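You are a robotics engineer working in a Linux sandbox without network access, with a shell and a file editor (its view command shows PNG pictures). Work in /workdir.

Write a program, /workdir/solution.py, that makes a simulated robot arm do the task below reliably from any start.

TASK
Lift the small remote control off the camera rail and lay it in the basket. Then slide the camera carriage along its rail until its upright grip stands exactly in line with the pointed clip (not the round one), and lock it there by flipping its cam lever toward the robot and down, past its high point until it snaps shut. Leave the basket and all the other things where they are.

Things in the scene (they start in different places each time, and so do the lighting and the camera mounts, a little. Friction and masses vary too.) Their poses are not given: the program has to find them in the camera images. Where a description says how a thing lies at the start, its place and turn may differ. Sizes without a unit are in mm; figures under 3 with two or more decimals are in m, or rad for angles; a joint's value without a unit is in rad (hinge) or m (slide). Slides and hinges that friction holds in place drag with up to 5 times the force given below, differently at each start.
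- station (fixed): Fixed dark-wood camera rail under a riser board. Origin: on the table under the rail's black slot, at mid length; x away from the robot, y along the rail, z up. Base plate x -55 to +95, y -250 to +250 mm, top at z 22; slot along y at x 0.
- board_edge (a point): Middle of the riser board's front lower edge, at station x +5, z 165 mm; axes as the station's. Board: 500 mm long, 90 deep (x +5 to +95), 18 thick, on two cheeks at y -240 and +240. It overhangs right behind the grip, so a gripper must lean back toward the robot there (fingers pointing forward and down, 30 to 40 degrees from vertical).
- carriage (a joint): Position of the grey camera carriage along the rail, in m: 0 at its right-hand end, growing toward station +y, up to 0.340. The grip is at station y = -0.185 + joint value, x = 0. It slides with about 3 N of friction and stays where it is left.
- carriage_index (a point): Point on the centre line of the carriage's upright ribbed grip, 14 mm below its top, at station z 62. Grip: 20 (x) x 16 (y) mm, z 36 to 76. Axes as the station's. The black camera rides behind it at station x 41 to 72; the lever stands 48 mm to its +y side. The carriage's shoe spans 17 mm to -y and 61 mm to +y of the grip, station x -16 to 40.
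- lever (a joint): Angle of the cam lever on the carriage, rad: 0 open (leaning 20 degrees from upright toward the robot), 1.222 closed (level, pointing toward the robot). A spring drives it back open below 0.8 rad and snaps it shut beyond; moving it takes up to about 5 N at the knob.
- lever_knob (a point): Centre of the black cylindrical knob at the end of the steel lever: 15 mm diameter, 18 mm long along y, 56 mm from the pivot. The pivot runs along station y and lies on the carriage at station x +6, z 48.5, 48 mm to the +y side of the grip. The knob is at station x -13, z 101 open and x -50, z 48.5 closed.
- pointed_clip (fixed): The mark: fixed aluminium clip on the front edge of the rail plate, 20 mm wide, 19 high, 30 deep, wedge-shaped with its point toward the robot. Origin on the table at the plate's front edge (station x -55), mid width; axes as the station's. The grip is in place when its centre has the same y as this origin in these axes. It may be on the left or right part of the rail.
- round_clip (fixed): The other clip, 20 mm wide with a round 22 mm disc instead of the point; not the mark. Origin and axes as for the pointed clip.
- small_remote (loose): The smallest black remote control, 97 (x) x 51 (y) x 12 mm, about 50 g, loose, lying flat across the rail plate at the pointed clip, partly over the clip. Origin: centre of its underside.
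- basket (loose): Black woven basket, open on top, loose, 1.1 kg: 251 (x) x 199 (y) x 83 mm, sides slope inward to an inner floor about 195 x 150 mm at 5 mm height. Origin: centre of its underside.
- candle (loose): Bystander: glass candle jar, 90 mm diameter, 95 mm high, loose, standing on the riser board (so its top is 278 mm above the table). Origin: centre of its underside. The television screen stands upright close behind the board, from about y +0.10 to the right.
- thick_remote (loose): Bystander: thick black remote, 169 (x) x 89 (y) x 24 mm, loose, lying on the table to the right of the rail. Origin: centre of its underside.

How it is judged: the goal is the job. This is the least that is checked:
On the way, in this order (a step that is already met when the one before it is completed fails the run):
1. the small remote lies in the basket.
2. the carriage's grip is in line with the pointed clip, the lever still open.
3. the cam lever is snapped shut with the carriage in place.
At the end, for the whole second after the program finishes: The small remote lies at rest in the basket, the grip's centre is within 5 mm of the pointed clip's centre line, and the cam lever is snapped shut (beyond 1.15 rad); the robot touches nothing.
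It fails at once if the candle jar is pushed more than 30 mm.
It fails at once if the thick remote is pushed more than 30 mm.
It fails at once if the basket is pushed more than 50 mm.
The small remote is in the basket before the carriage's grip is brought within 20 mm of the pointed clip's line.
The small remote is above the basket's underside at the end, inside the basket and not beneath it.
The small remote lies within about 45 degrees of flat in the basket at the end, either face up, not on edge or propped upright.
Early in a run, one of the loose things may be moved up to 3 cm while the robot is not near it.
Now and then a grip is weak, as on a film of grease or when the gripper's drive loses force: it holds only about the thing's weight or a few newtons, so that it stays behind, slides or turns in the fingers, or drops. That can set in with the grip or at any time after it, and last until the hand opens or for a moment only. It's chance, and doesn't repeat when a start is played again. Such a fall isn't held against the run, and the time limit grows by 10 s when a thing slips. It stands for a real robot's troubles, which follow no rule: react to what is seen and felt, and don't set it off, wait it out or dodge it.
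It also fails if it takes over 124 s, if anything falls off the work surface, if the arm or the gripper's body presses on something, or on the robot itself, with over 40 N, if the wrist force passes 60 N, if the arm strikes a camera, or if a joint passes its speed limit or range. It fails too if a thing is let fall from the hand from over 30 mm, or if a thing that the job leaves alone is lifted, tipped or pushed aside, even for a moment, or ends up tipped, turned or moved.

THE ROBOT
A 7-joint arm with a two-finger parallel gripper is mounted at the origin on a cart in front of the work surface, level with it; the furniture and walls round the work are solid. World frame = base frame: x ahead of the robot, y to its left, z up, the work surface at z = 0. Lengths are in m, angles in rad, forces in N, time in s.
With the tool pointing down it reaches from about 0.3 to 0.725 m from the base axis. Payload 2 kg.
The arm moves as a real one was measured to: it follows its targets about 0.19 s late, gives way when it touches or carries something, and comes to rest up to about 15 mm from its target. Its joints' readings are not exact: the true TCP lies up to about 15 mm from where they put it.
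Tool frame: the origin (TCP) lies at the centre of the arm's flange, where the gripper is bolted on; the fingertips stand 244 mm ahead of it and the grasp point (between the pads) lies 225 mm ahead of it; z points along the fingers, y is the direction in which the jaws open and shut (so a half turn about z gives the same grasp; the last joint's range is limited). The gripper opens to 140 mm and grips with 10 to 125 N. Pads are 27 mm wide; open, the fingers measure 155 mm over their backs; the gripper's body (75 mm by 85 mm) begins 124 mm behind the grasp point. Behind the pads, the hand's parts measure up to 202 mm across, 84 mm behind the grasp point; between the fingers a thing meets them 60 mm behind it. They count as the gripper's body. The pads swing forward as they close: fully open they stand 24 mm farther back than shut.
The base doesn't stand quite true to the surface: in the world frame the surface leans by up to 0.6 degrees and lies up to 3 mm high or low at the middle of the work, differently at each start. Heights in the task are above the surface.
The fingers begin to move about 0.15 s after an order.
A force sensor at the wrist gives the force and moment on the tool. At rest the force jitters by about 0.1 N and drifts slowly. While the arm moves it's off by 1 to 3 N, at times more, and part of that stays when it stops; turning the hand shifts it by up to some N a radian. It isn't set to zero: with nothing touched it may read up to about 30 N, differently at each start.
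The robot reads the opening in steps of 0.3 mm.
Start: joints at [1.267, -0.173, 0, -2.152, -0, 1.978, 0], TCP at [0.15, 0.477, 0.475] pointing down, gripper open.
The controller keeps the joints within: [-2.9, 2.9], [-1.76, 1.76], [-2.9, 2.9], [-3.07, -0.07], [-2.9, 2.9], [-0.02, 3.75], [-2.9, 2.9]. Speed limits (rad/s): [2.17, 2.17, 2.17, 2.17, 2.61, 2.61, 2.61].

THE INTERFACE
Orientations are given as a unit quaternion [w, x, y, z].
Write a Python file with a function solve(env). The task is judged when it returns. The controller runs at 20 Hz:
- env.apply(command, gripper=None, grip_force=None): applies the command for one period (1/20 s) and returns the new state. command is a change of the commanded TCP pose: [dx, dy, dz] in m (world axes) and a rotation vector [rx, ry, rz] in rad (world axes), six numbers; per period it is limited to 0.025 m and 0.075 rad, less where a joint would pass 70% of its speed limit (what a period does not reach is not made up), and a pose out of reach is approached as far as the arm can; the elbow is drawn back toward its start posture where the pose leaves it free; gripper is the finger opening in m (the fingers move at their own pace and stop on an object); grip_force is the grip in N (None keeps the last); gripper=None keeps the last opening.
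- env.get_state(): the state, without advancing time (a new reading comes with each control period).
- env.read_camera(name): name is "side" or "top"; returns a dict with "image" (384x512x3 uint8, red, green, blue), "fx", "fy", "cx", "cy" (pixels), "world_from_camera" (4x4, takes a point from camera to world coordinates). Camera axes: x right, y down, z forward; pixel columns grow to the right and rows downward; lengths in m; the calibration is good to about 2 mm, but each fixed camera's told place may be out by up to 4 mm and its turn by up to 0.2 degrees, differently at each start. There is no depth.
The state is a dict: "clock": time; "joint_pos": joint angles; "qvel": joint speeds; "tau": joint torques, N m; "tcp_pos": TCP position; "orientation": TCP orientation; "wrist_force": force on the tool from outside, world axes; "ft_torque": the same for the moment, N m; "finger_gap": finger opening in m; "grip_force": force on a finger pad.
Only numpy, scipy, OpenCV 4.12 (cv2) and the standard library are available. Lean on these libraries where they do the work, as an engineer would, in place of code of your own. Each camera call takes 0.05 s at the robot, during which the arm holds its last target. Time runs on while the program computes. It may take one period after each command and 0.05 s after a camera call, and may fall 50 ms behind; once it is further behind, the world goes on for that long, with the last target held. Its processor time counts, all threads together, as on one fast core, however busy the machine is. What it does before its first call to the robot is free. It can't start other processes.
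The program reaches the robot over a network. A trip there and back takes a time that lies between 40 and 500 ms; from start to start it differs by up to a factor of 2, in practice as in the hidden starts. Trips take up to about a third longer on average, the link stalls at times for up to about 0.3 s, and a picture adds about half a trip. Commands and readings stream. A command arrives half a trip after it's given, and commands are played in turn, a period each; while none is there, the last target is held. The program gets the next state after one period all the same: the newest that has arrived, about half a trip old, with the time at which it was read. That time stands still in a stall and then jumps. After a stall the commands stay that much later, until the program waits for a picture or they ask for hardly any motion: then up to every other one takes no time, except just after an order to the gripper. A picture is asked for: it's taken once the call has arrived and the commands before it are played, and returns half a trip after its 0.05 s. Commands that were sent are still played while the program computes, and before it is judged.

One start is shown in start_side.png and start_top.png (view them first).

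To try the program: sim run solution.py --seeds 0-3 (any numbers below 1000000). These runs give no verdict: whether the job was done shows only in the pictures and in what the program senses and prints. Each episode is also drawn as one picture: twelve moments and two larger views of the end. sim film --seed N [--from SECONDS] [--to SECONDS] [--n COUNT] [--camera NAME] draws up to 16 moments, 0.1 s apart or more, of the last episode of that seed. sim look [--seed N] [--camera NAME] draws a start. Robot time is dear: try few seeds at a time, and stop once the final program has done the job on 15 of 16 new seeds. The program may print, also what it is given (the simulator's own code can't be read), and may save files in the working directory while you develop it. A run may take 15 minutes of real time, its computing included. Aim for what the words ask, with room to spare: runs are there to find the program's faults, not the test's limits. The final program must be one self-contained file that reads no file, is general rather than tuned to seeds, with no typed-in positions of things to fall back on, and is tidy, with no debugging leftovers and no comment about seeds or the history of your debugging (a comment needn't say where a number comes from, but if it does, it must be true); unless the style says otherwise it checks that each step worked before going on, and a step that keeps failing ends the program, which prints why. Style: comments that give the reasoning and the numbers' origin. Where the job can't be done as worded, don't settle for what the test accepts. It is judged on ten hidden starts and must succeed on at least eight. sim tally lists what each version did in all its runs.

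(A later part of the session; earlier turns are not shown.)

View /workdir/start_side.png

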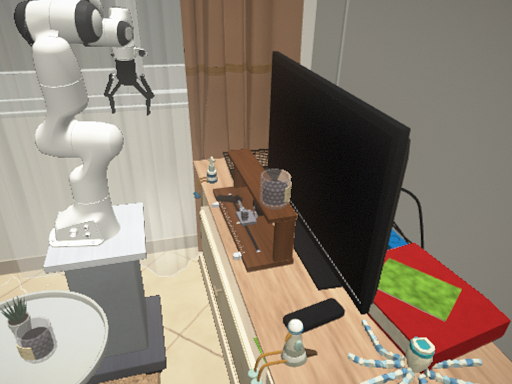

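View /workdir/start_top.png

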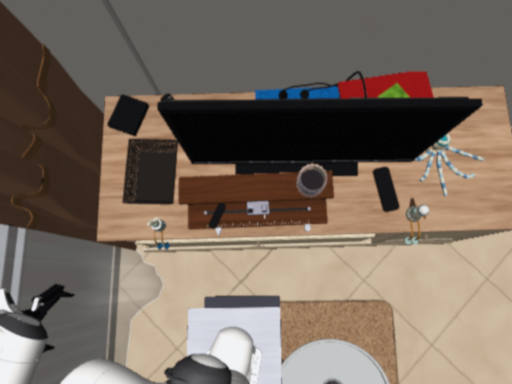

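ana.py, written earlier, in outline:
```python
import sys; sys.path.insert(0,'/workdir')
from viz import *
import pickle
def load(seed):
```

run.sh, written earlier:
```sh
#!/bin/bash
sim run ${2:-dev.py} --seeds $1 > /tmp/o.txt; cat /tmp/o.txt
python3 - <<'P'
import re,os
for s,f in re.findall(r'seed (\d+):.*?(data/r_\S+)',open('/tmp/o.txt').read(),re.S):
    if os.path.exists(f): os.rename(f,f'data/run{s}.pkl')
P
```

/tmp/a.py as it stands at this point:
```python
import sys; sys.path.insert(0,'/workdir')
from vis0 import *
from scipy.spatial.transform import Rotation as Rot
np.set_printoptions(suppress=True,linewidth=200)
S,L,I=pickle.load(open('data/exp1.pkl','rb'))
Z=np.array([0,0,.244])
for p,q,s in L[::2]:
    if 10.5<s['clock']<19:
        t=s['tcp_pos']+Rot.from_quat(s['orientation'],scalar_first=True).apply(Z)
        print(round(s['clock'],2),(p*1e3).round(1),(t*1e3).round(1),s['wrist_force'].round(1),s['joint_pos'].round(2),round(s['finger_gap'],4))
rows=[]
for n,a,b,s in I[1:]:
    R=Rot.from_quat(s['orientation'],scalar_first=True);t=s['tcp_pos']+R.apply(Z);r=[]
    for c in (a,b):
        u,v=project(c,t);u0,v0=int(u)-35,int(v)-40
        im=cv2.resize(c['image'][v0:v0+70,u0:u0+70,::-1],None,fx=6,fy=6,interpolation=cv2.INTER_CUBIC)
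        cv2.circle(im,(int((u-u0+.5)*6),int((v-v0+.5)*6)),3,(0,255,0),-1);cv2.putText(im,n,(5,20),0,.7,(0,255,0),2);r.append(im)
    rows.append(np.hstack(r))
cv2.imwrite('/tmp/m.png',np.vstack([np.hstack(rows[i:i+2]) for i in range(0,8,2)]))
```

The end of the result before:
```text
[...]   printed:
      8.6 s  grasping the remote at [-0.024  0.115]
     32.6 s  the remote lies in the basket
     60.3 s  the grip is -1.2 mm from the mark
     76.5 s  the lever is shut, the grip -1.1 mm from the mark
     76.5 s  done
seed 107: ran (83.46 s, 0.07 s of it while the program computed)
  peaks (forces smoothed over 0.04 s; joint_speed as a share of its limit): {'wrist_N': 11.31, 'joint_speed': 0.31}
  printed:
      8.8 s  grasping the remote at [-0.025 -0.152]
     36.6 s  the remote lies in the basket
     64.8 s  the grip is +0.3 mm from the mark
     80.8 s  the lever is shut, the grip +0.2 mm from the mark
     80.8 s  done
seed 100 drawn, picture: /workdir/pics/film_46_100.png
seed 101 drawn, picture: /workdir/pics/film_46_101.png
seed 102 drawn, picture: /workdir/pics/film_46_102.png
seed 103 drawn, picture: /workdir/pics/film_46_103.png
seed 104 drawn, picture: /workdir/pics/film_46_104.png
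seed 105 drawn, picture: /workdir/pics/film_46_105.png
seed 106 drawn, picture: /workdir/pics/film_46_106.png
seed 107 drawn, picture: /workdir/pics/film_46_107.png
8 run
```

```bash
cd /workdir; cat > ends.py <<'E'
import cv2,sys,glob,os,numpy as np
r=[]
for s in sys.argv[1:]:
    im=cv2.imread(max(glob.glob(f'pics/film_*_{s}.png'),key=os.path.getmtime));im=(255*(im/255)**.7).astype('u1')
    a=cv2.resize(im[820:985,105:455],(700,330),interpolation=cv2.INTER_CUBIC);b=cv2.resize(im[880:1012,835:955],(300,330),interpolation=cv2.INTER_CUBIC)
    cv2.putText(a,s,(300,25),0,.9,(0,255,255),2);r.append(np.hstack([a,b]))
r+=[r[0]*0]*(len(r)%2)
cv2.imwrite('/tmp/m.png',np.vstack([np.hstack(r[i:i+2]) for i in range(0,len(r),2)]))
E
python3 ends.py 100 101 102 103 104 105 106 107; ./run.sh 103 >/dev/null; head -8 /tmp/o.txt; python3 - <<'E'
from ana import *
L,I,top,side,W=load(103)
F=np.array([l[2]['wrist_force'] for l in L]);n=np.linalg.norm(F-np.median(F,0),axis=1);k=n.argmax();t=L[k][2]['clock'];print(t,n[k])
import os;os.system(f'python3 ana.py 103 {t-2.2} {t+1.6} 3')
E
```

View /tmp/m.png

```text
seed 103: ran (79.08 s, 0.07 s of it while the program computed)
  peaks (forces smoothed over 0.04 s; joint_speed as a share of its limit): {'wrist_N': 25.85, 'joint_speed': 0.5}
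  printed:
      8.6 s  grasping the remote at [-0.017  0.115]
     33.8 s  the remote lies in the basket
     60.8 s  the grip is -1.6 mm from the mark
     76.6 s  the lever is shut, the grip -1.6 mm from the mark
     76.6 s  done
13.11 [-17.2 107.1  40.1] [-21.  103.1  46.6] [-25.  -21.9 179.4] F [0. 0. 0.] gap 65.1 0 -0.52 -0.21 0.44 -2.89 -0.37 3.06 0.67
13.28 [-16.8 107.1  37.9] [-21.  104.2  45.8] [-24.9 -21.8 179.4] F [0.1 0.5 0.4] gap 65.1 0 -0.52 -0.21 0.44 -2.89 -0.38 3.06 0.68
13.43 [-16.1 106.5  35.5] [-21.8 104.7  44.2] [-24.9 -21.7 179.3] F [-0.5  0.2 -0.3] gap 65.1 0 -0.53 -0.21 0.45 -2.89 -0.40 3.06 0.69
13.58 [-15.1 106.   33.1] [-22.4 104.6  42. ] [-24.9 -21.6 179.1] F [-0.7 -0.4 -0. ] gap 65.1 0 -0.55 -0.20 0.46 -2.89 -0.42 3.06 0.72
13.71 [-14.4 105.9  30.7] [-22.3 104.5  40.2] [-24.9 -21.6 179. ] F [ 0.2 -0.6  0.1] gap 65.1 0 -0.57 -0.20 0.48 -2.89 -0.44 3.06 0.73
13.88 [-13.8 106.   28.4] [-21.9 104.   37.8] [-24.8 -21.7 179. ] F [-0.4 -0.2 -0.4] gap 65.1 0 -0.60 -0.19 0.51 -2.88 -0.48 3.07 0.76
13.97 [-13.5 106.3  26.1] [-21.5 103.5  36.4] [-24.8 -21.7 178.9] F [-1.   0.6 -0.3] gap 65.1 0 -0.63 -0.18 0.52 -2.88 -0.50 3.08 0.78
14.18 [-13.  106.4  23.8] [-20.3 102.4  33. ] [-24.8 -21.7 178.8] F [-0.4 -0.1 -0.8] gap 65.1 0 -0.68 -0.16 0.57 -2.87 -0.56 3.08 0.83
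14.32 [-12.6 106.5  21.3] [-19.6 102.2  30.6] [-24.8 -21.7 178.7] F [-0.5  0.8  0.2] gap 65.1 0 -0.72 -0.15 0.60 -2.86 -0.60 3.09 0.86
14.45 [-12.2 106.5  18.9] [-19.1 102.2  28.4] [-24.8 -21.8 178.7] F [-0.6  0.1  0. ] gap 65.1 0 -0.76 -0.14 0.63 -2.86 -0.65 3.09 0.90
14.63 [-11.8 106.5  16.5] [-18.6 102.2  25.4] [-24.7 -21.8 178.6] F [ 0.1 -0.2  0.1] gap 65.1 0 -0.81 -0.13 0.67 -2.85 -0.72 3.10 0.96
14.78 [-11.6 106.5  15. ] [-18.1 102.2  23.8] [-24.5 -22.  178.5] F [-10.9   2.8  15.6] gap 65.1 8 -0.85 -0.12 0.70 -2.84 -0.79 3.10 1.01
14.92 [-11.6 106.5  16.7] [-18.1 102.4  23.8] [-24.1 -22.4 178.3] F [-13.1   3.   19.4] gap 65.1 10 -0.88 -0.12 0.72 -2.83 -0.86 3.11 1.07
15.08 [-11.6 106.5  20.8] [-18.4 102.5  24. ] [-23.9 -23.  178.1] F [-12.5   3.4  17.8] gap 65.1 9 -0.90 -0.12 0.72 -2.83 -0.95 3.11 1.15
15.20 [-11.6 106.5  24.8] [-18.4 102.7  23.9] [-23.8 -23.3 178. ] F [-15.1   2.7  20.6] gap 65.1 10 -0.91 -0.12 0.72 -2.82 -1.01 3.11 1.20
15.35 [-11.6 106.5  26.1] [-18.5 102.5  23.9] [-23.9 -23.4 178.1] F [-15.5   3.9  19.7] gap 65.1 10 -0.91 -0.12 0.72 -2.82 -1.03 3.11 1.21
15.53 [-11.6 106.5  26.1] [-18.1 102.6  24. ] [-24.5 -23.1 178.6] F [-9.2  1.   8. ] gap 65.1 4 -0.87 -0.12 0.68 -2.82 -1.00 3.11 1.19
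15.68 [-11.6 106.5  26.1] [-13.3 103.1  26. ] [-25.5 -22.8 179.6] F [-0.2 -0.1  0.3] gap 65.1 0 -0.81 -0.11 0.63 -2.82 -0.91 3.11 1.11
15.82 [-11.6 106.5  26.1] [-10.1 105.1  27.7] [ -25.6  -22.7 -179.9] F [ 0.4 -0.3 -0.3] gap 65.1 0 -0.77 -0.11 0.60 -2.82 -0.85 3.11 1.07
15.98 [-11.6 106.5  26.1] [ -8.8 106.7  28.6] [ -25.6  -22.7 -179.7] F [ 0.1 -0.3 -0.4] gap 61.3 0 -0.75 -0.11 0.58 -2.82 -0.84 3.11 1.06
16.09 [-11.6 106.5  26.1] [ -8.7 106.9  28.8] [ -25.6  -22.7 -179.6] F [-0.1 -0.2  0.1] gap 52.8 0 -0.74 -0.11 0.57 -2.82 -0.84 3.11 1.06
16.28 [-11.6 106.5  26.1] [ -8.7 106.9  28.7] [ -25.7  -22.6 -179.5] F [-0.  -0.1 -0.2] gap 38.6 0 -0.73 -0.10 0.55 -2.82 -0.84 3.11 1.06
16.43 [-11.6 106.5  26.1] [ -8.5 107.   28.9] [ -25.8  -22.6 -179.4] F [-0.  -0.6  0.3] gap 27.8 27 -0.72 -0.10 0.54 -2.82 -0.84 3.11 1.06
16.57 [-11.6 106.5  26.1] [ -8.3 107.   29. ] [ -25.8  -22.6 -179.3] F [-0.4 -0.4  0.2] gap 26.5 45 -0.71 -0.10 0.53 -2.82 -0.84 3.11 1.06
16.67 [-11.6 106.5  26.1] [ -8.3 107.1  29. ] [ -25.9  -22.6 -179.3] F [-0.4 -0.2  0. ] gap 26.5 45 -0.70 -0.10 0.53 -2.82 -0.84 3.11 1.06
15.25 26.650344309540063
```

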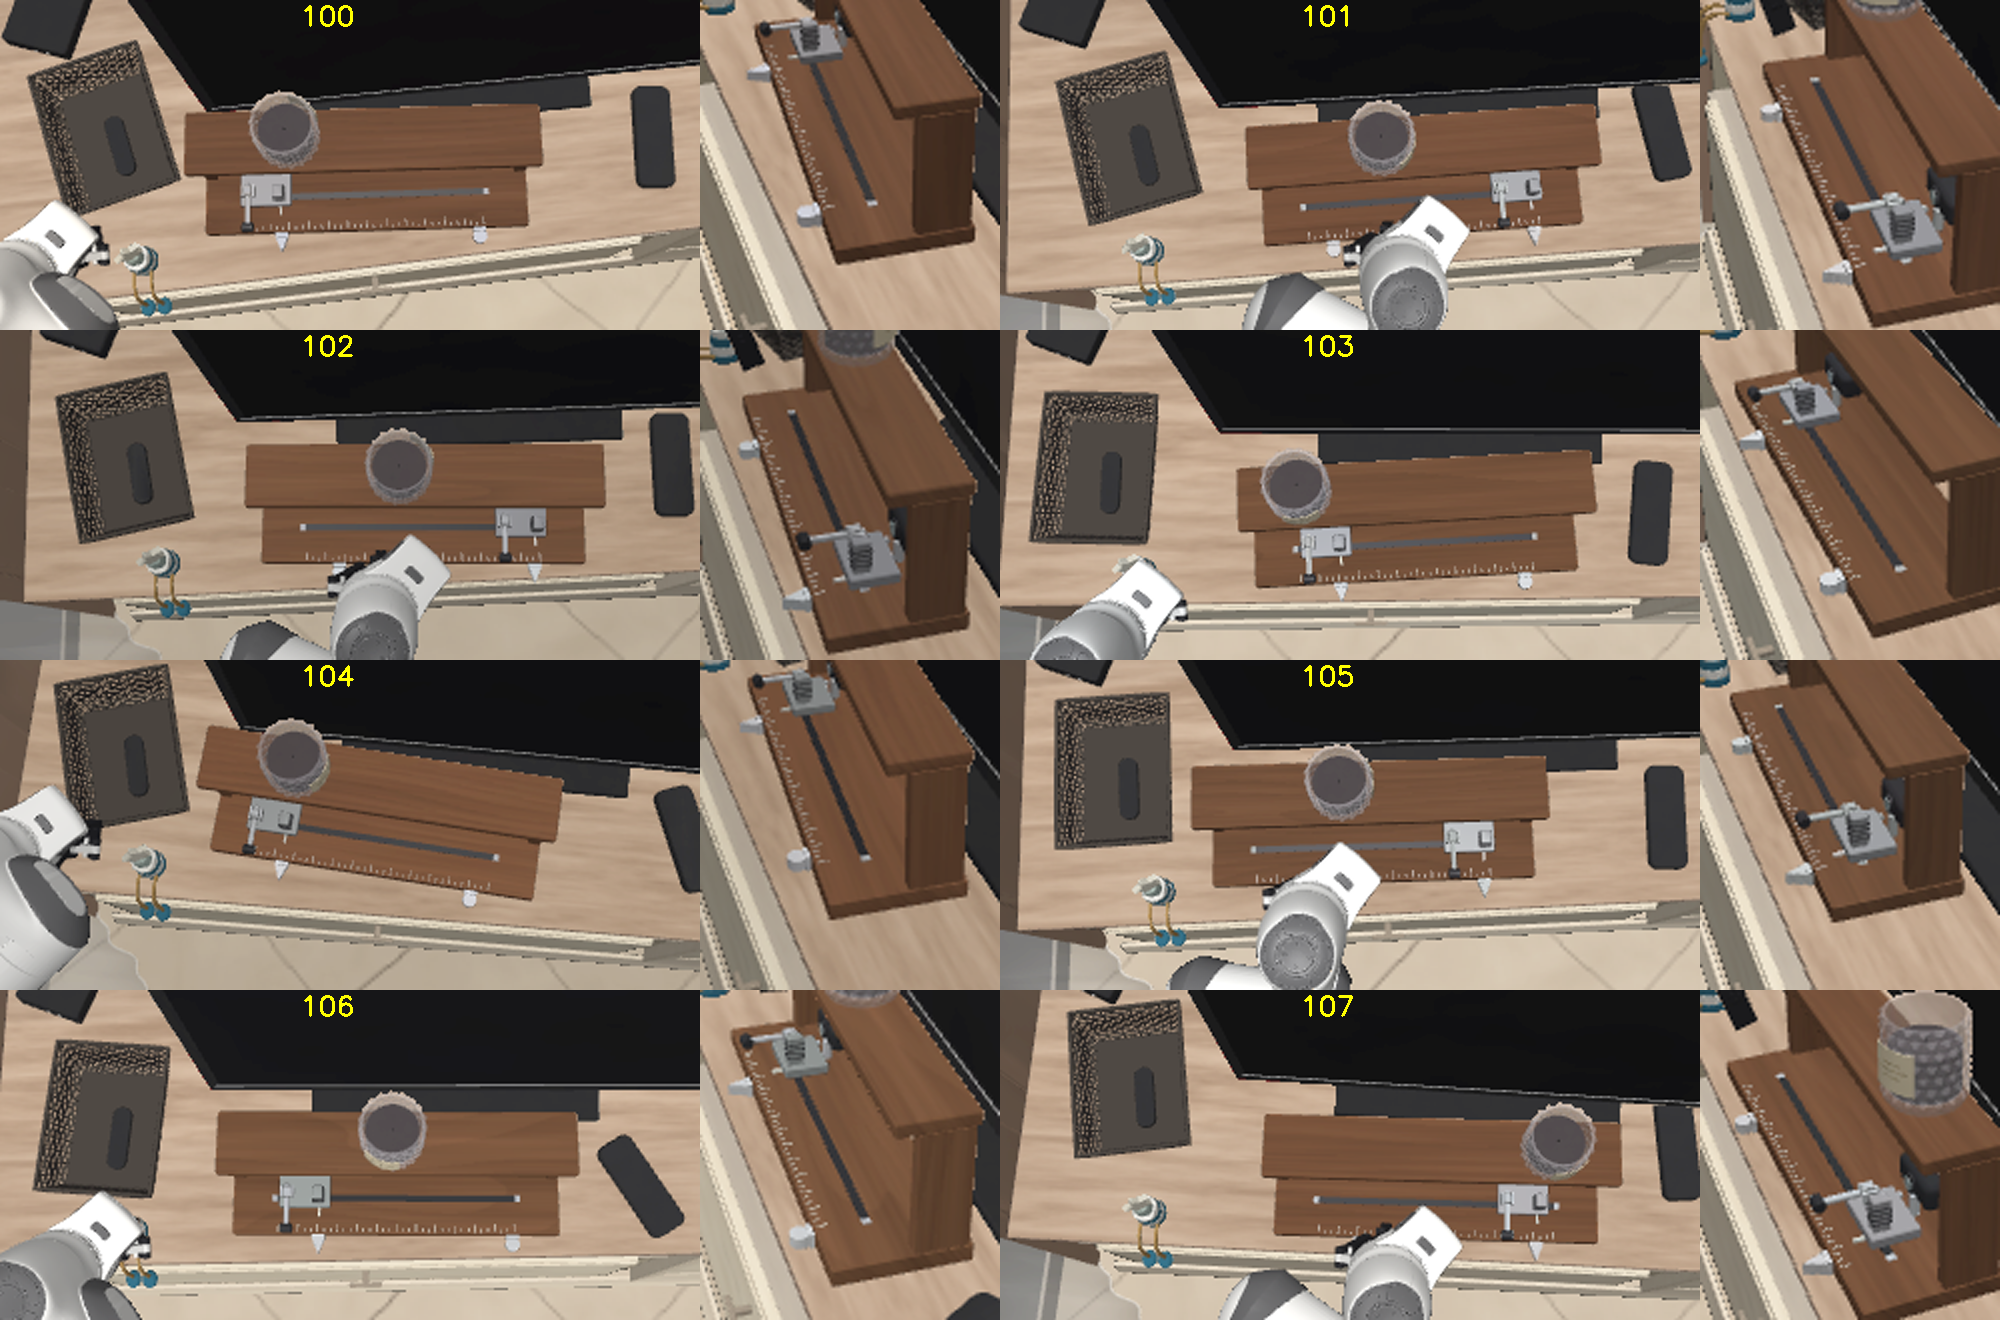

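```bash
cd /workdir; sim run solution.py --seeds 108-115; python3 ends.py 108 109 110 111 112 113 114 115; python3 - <<'E'
from ana import *
rows=[]
for s in '103 1 3 4 5 6 8 9'.split():
    L,I,top,side,W=load(s);d=np.abs(I[-2][1]['image'].astype(float)-top.image).max(-1)[90:260,90:450];d=(d*4).clip(0,255).astype('u1');cv2.putText(d,s,(300,20),0,.7,255,2);rows.append(d)
cv2.imwrite('/tmp/d.png',np.vstack([np.hstack(rows[:4]),np.hstack(rows[4:])]))
E
```

View /tmp/m.png

View /tmp/d.png

```text
seed 108: ran (98.92 s, 0.05 s of it while the program computed)
  peaks (forces smoothed over 0.04 s; joint_speed as a share of its limit): {'wrist_N': 9.59, 'joint_speed': 0.35}
  printed:
      8.3 s  grasping the remote at [-0.024 -0.155]
     18.0 s  the grip gave way in lifting
     24.5 s  grasping the remote at [-0.02  -0.158]
     33.0 s  the grip is weak, gripping anew
     53.8 s  the remote lies in the basket
     80.4 s  the grip is -0.7 mm from the mark
     96.6 s  the lever is shut, the grip -0.8 mm from the mark
     96.6 s  done
seed 109: ran (101.82 s, 0.05 s of it while the program computed)
  peaks (forces smoothed over 0.04 s; joint_speed as a share of its limit): {'wrist_N': 17.2, 'joint_speed': 0.32}
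  printed:
      9.3 s  grasping the remote at [-0.023  0.125]
     17.9 s  the grip gave way in lifting
     26.9 s  grasping the remote at [-0.022  0.127]
     51.8 s  the remote lies in the basket
     81.0 s  the grip is +0.4 mm from the mark
     98.9 s  the lever is shut, the grip +0.4 mm from the mark
     98.9 s  done
seed 110: ran (81.52 s, 0.05 s of it while the program computed)
  peaks (forces smoothed over 0.04 s; joint_speed as a share of its limit): {'wrist_N': 18.22, 'joint_speed': 0.33}
  printed:
      8.3 s  grasping the remote at [-0.015  0.141]
     33.0 s  the remote lies in the basket
     62.4 s  the grip is -1.4 mm from the mark
     79.0 s  the lever is shut, the grip -1.5 mm from the mark
     79.0 s  done
seed 111: ran (79.75 s, 0.05 s of it while the program computed)
  peaks (forces smoothed over 0.04 s; joint_speed as a share of its limit): {'wrist_N': 21.2, 'joint_speed': 0.34}
  printed:
      8.5 s  grasping the remote at [-0.019  0.116]
     33.9 s  the remote lies in the basket
     61.4 s  the grip is +0.1 mm from the mark
     77.2 s  the lever is shut, the grip -0.6 mm from the mark
     77.2 s  done
seed 112: ran (77.37 s, 0.08 s of it while the program computed)
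  peaks (forces smoothed over 0.04 s; joint_speed as a share of its limit): {'wrist_N': 16.14, 'joint_speed': 0.31}
  printed:
      8.3 s  grasping the remote at [-0.019  0.14 ]
     32.8 s  the remote lies in the basket
     59.2 s  the grip is -0.5 mm from the mark
     75.0 s  the lever is shut, the grip -0.7 mm from the mark
     75.0 s  done
seed 113: ran (99.12 s, 0.06 s of it while the program computed)
  peaks (forces smoothed over 0.04 s; joint_speed as a share of its limit): {'wrist_N': 14.22, 'joint_speed': 0.34}
  printed:
      8.4 s  grasping the remote at [-0.024 -0.162]
     18.3 s  the grip gave way in lifting
     26.9 s  grasping the remote at [ 0.001 -0.162]
     54.4 s  the remote lies in the basket
     81.0 s  the grip is -0.2 mm from the mark
     96.5 s  the lever is shut, the grip -0.2 mm from the mark
     96.5 s  done
seed 114: ran (81.63 s, 0.05 s of it while the program computed)
  peaks (forces smoothed over 0.04 s; joint_speed as a share of its limit): {'wrist_N': 20.89, 'joint_speed': 0.33}
  printed:
      8.9 s  grasping the remote at [-0.024  0.131]
     35.1 s  the remote lies in the basket
     62.8 s  the grip is -0.6 mm from the mark
     78.8 s  the lever is shut, the grip -0.6 mm from the mark
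     78.8 s  done
seed 115: ran (81.41 s, 0.05 s of it while the program computed)
  peaks (forces smoothed over 0.04 s; joint_speed as a share of its limit): {'wrist_N': 11.89, 'joint_speed': 0.35}
  printed:
      8.2 s  grasping the remote at [-0.024 -0.169]
     35.8 s  the remote lies in the basket
     62.9 s  the grip is -0.5 mm from the mark
     79.1 s  the lever is shut, the grip -0.5 mm from the mark
     79.1 s  done
seed 108 drawn, picture: /workdir/pics/film_55_108.png
seed 109 drawn, picture: /workdir/pics/film_55_109.png
seed 110 drawn, picture: /workdir/pics/film_55_110.png
seed 111 drawn, picture: /workdir/pics/film_55_111.png
seed 112 drawn, picture: /workdir/pics/film_55_112.png
seed 113 drawn, picture: /workdir/pics/film_55_113.png
seed 114 drawn, picture: /workdir/pics/film_55_114.png
seed 115 drawn, picture: /workdir/pics/film_55_115.png
8 run
```

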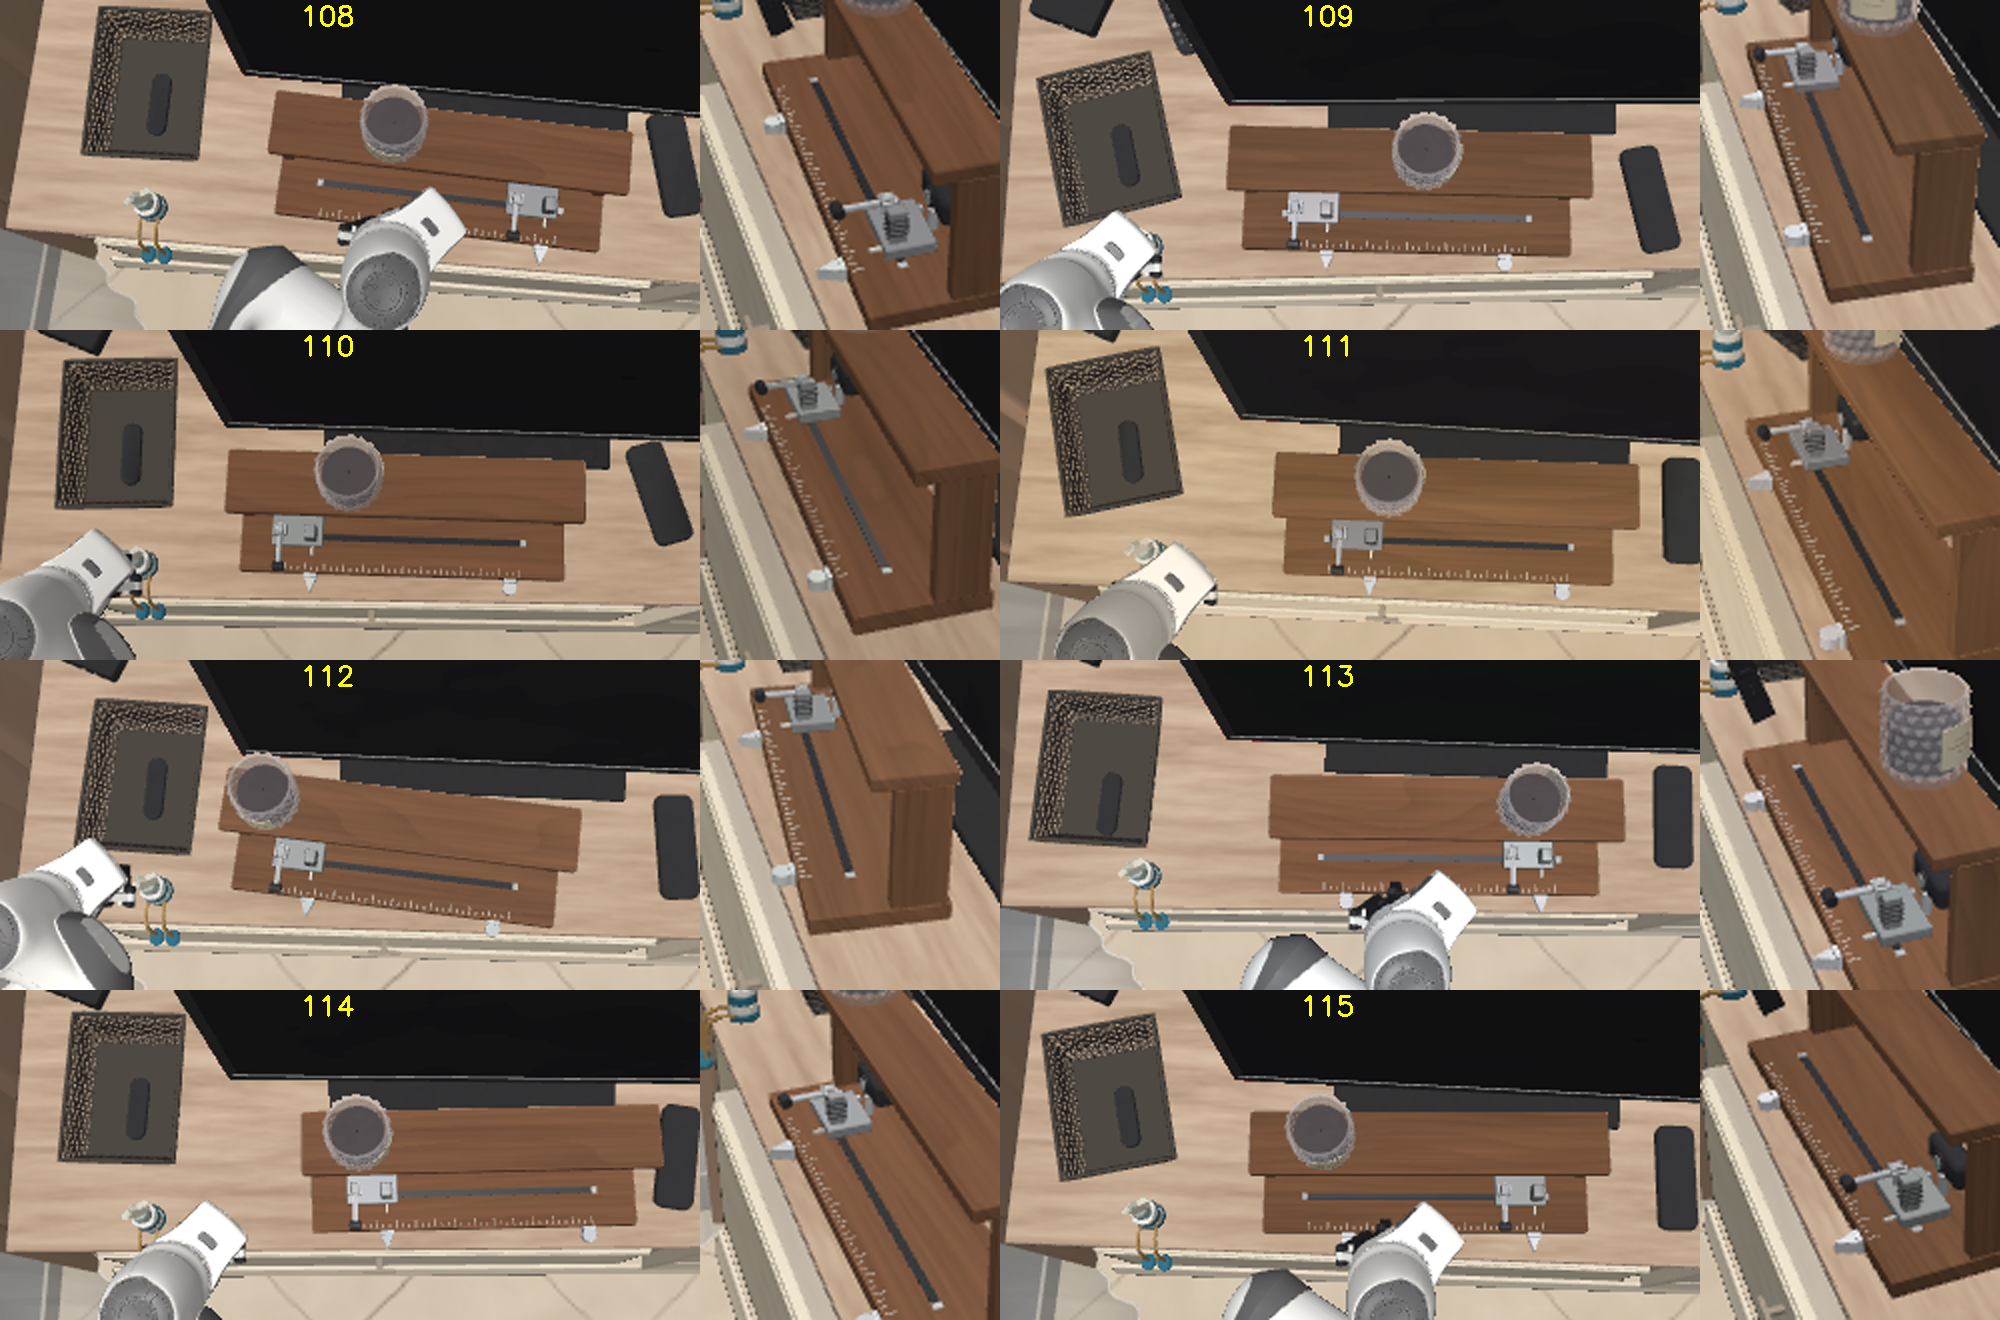

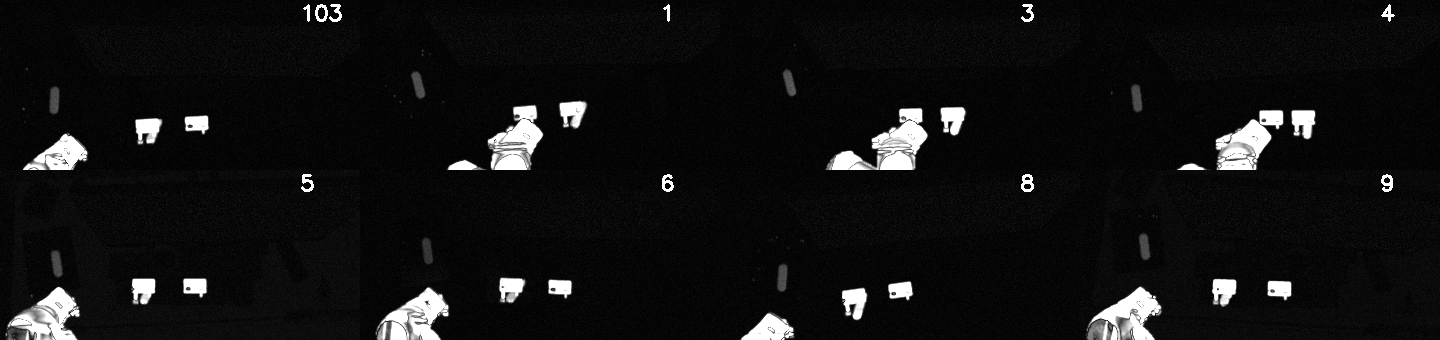

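```bash
cd /workdir; sim tally solution.py | tail -8; grep -n -i "dbg\|seed\|open(\|pickle" solution.py; sed -n 1,50p solution.py; mkdir -p dev && mv $(ls *.py | grep -v '^solution.py$') run.sh data dev/; rm -rf __pycache__; ls; wc -l solution.py
```

```text
version 1, probe.py: 2 runs, on seeds 0-1; peak wrist force 0 N, highest fall 0 mm, largest shift of a thing to be left alone 0 mm
version 2, probe.py: 18 runs, on seeds 2-19; peak wrist force 0 N, highest fall 0 mm, largest shift of a thing to be left alone 0 mm
version 3, exp1.py: 1 runs, on seeds 0; peak wrist force 22 N, highest fall 0 mm, largest shift of a thing to be left alone 0 mm
version 4, dev.py: 7 runs, on seeds 0-6; peak wrist force 31 N, highest fall 1 mm, largest shift of a thing to be left alone 0 mm
version 5, dev.py: 7 runs, on seeds 1,3,7-9,103; peak wrist force 26 N, highest fall 0 mm, largest shift of a thing to be left alone 0 mm
version 6, drop.py: 4 runs, on seeds 10-12,18; peak wrist force 45 N, highest fall 519 mm, largest shift of a thing to be left alone 10 mm
version 7, solution.py as it stands: 16 runs, on seeds 100-115; peak wrist force 26 N, highest fall 4 mm, largest shift of a thing to be left alone 4 mm
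"""Put the small remote in the basket, slide the carriage to the pointed clip, lock it.

Everything is worked out in the station's frame (x away from the robot, y along the rail,
z up), as the cameras see it. The joint readings put the fingers up to 15 mm wrong, by an
amount that changes along the rail, so the fingertips are sighted in both pictures before
each delicate move. Lengths are in m, forces in N.
"""
from collections import deque

import cv2
import numpy as np
from scipy.ndimage import map_coordinates, uniform_filter1d
from scipy.optimize import least_squares
from scipy.spatial.transform import Rotation
from scipy.special import ndtr

# From the task's description.
PERIOD = 0.05
ARM_LAG = 0.19
PLATE_TOP, PLATE_FRONT, HALF_RAIL = 0.022, -0.055, 0.250
BOARD_FRONT, BOARD_UNDER, BOARD_TOP, CANDLE_TOP = 0.005, 0.165, 0.183, 0.278
SHOE_TOP, SHOE_RIGHT, SHOE_LEFT = 0.036, -0.017, 0.061
GRIP_WIDTH = 0.016
PIVOT_X, LEVER_Y, PIVOT_Z = 0.006, 0.048, 0.0485
LEVER_LENGTH, KNOB_RADIUS = 0.056, 0.0075
LEVER_OPEN, LEVER_SHUT = np.radians(20), np.radians(90)  # from upright
REMOTE_LENGTH, REMOTE_THICK = 0.097, 0.012
BASKET_HEIGHT, BASKET_FLOOR = 0.083, 0.005
TIP = np.array([0, 0, 0.244])  # "tip" is where the shut fingers end, whatever the opening
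PAD_WIDTH = 0.027

# Measured in the pictures; remote and basket are narrower there than in the description.
REMOTE_WIDTH = 0.029
BASKET_RIM = (0.232, 0.176)
PAD_THICK = 0.006  # at the very end of a finger

# Tip height for passing over the carriage: 26 mm above the open lever's knob, while a held
# remote stays about 20 mm below the board.
CRUISE = 0.135
OVER_TABLE = 0.18  # the ornament between rail and basket is about 120 mm tall in the pictures
BOARD_MARGIN = 0.015  # twice what joint friction puts the moving hand off its path
GRIP_FORCE = 45  # three times the carriage's greatest drag
IN_LINE = 0.0025  # half of the 5 mm allowed; the rest is for the camera's error


class Failure(Exception):
    """A step could not be done; the message says why."""


class Bump(Failure):
dev
pics
solution.py
start_side.png
start_top.png
969 solution.py
```

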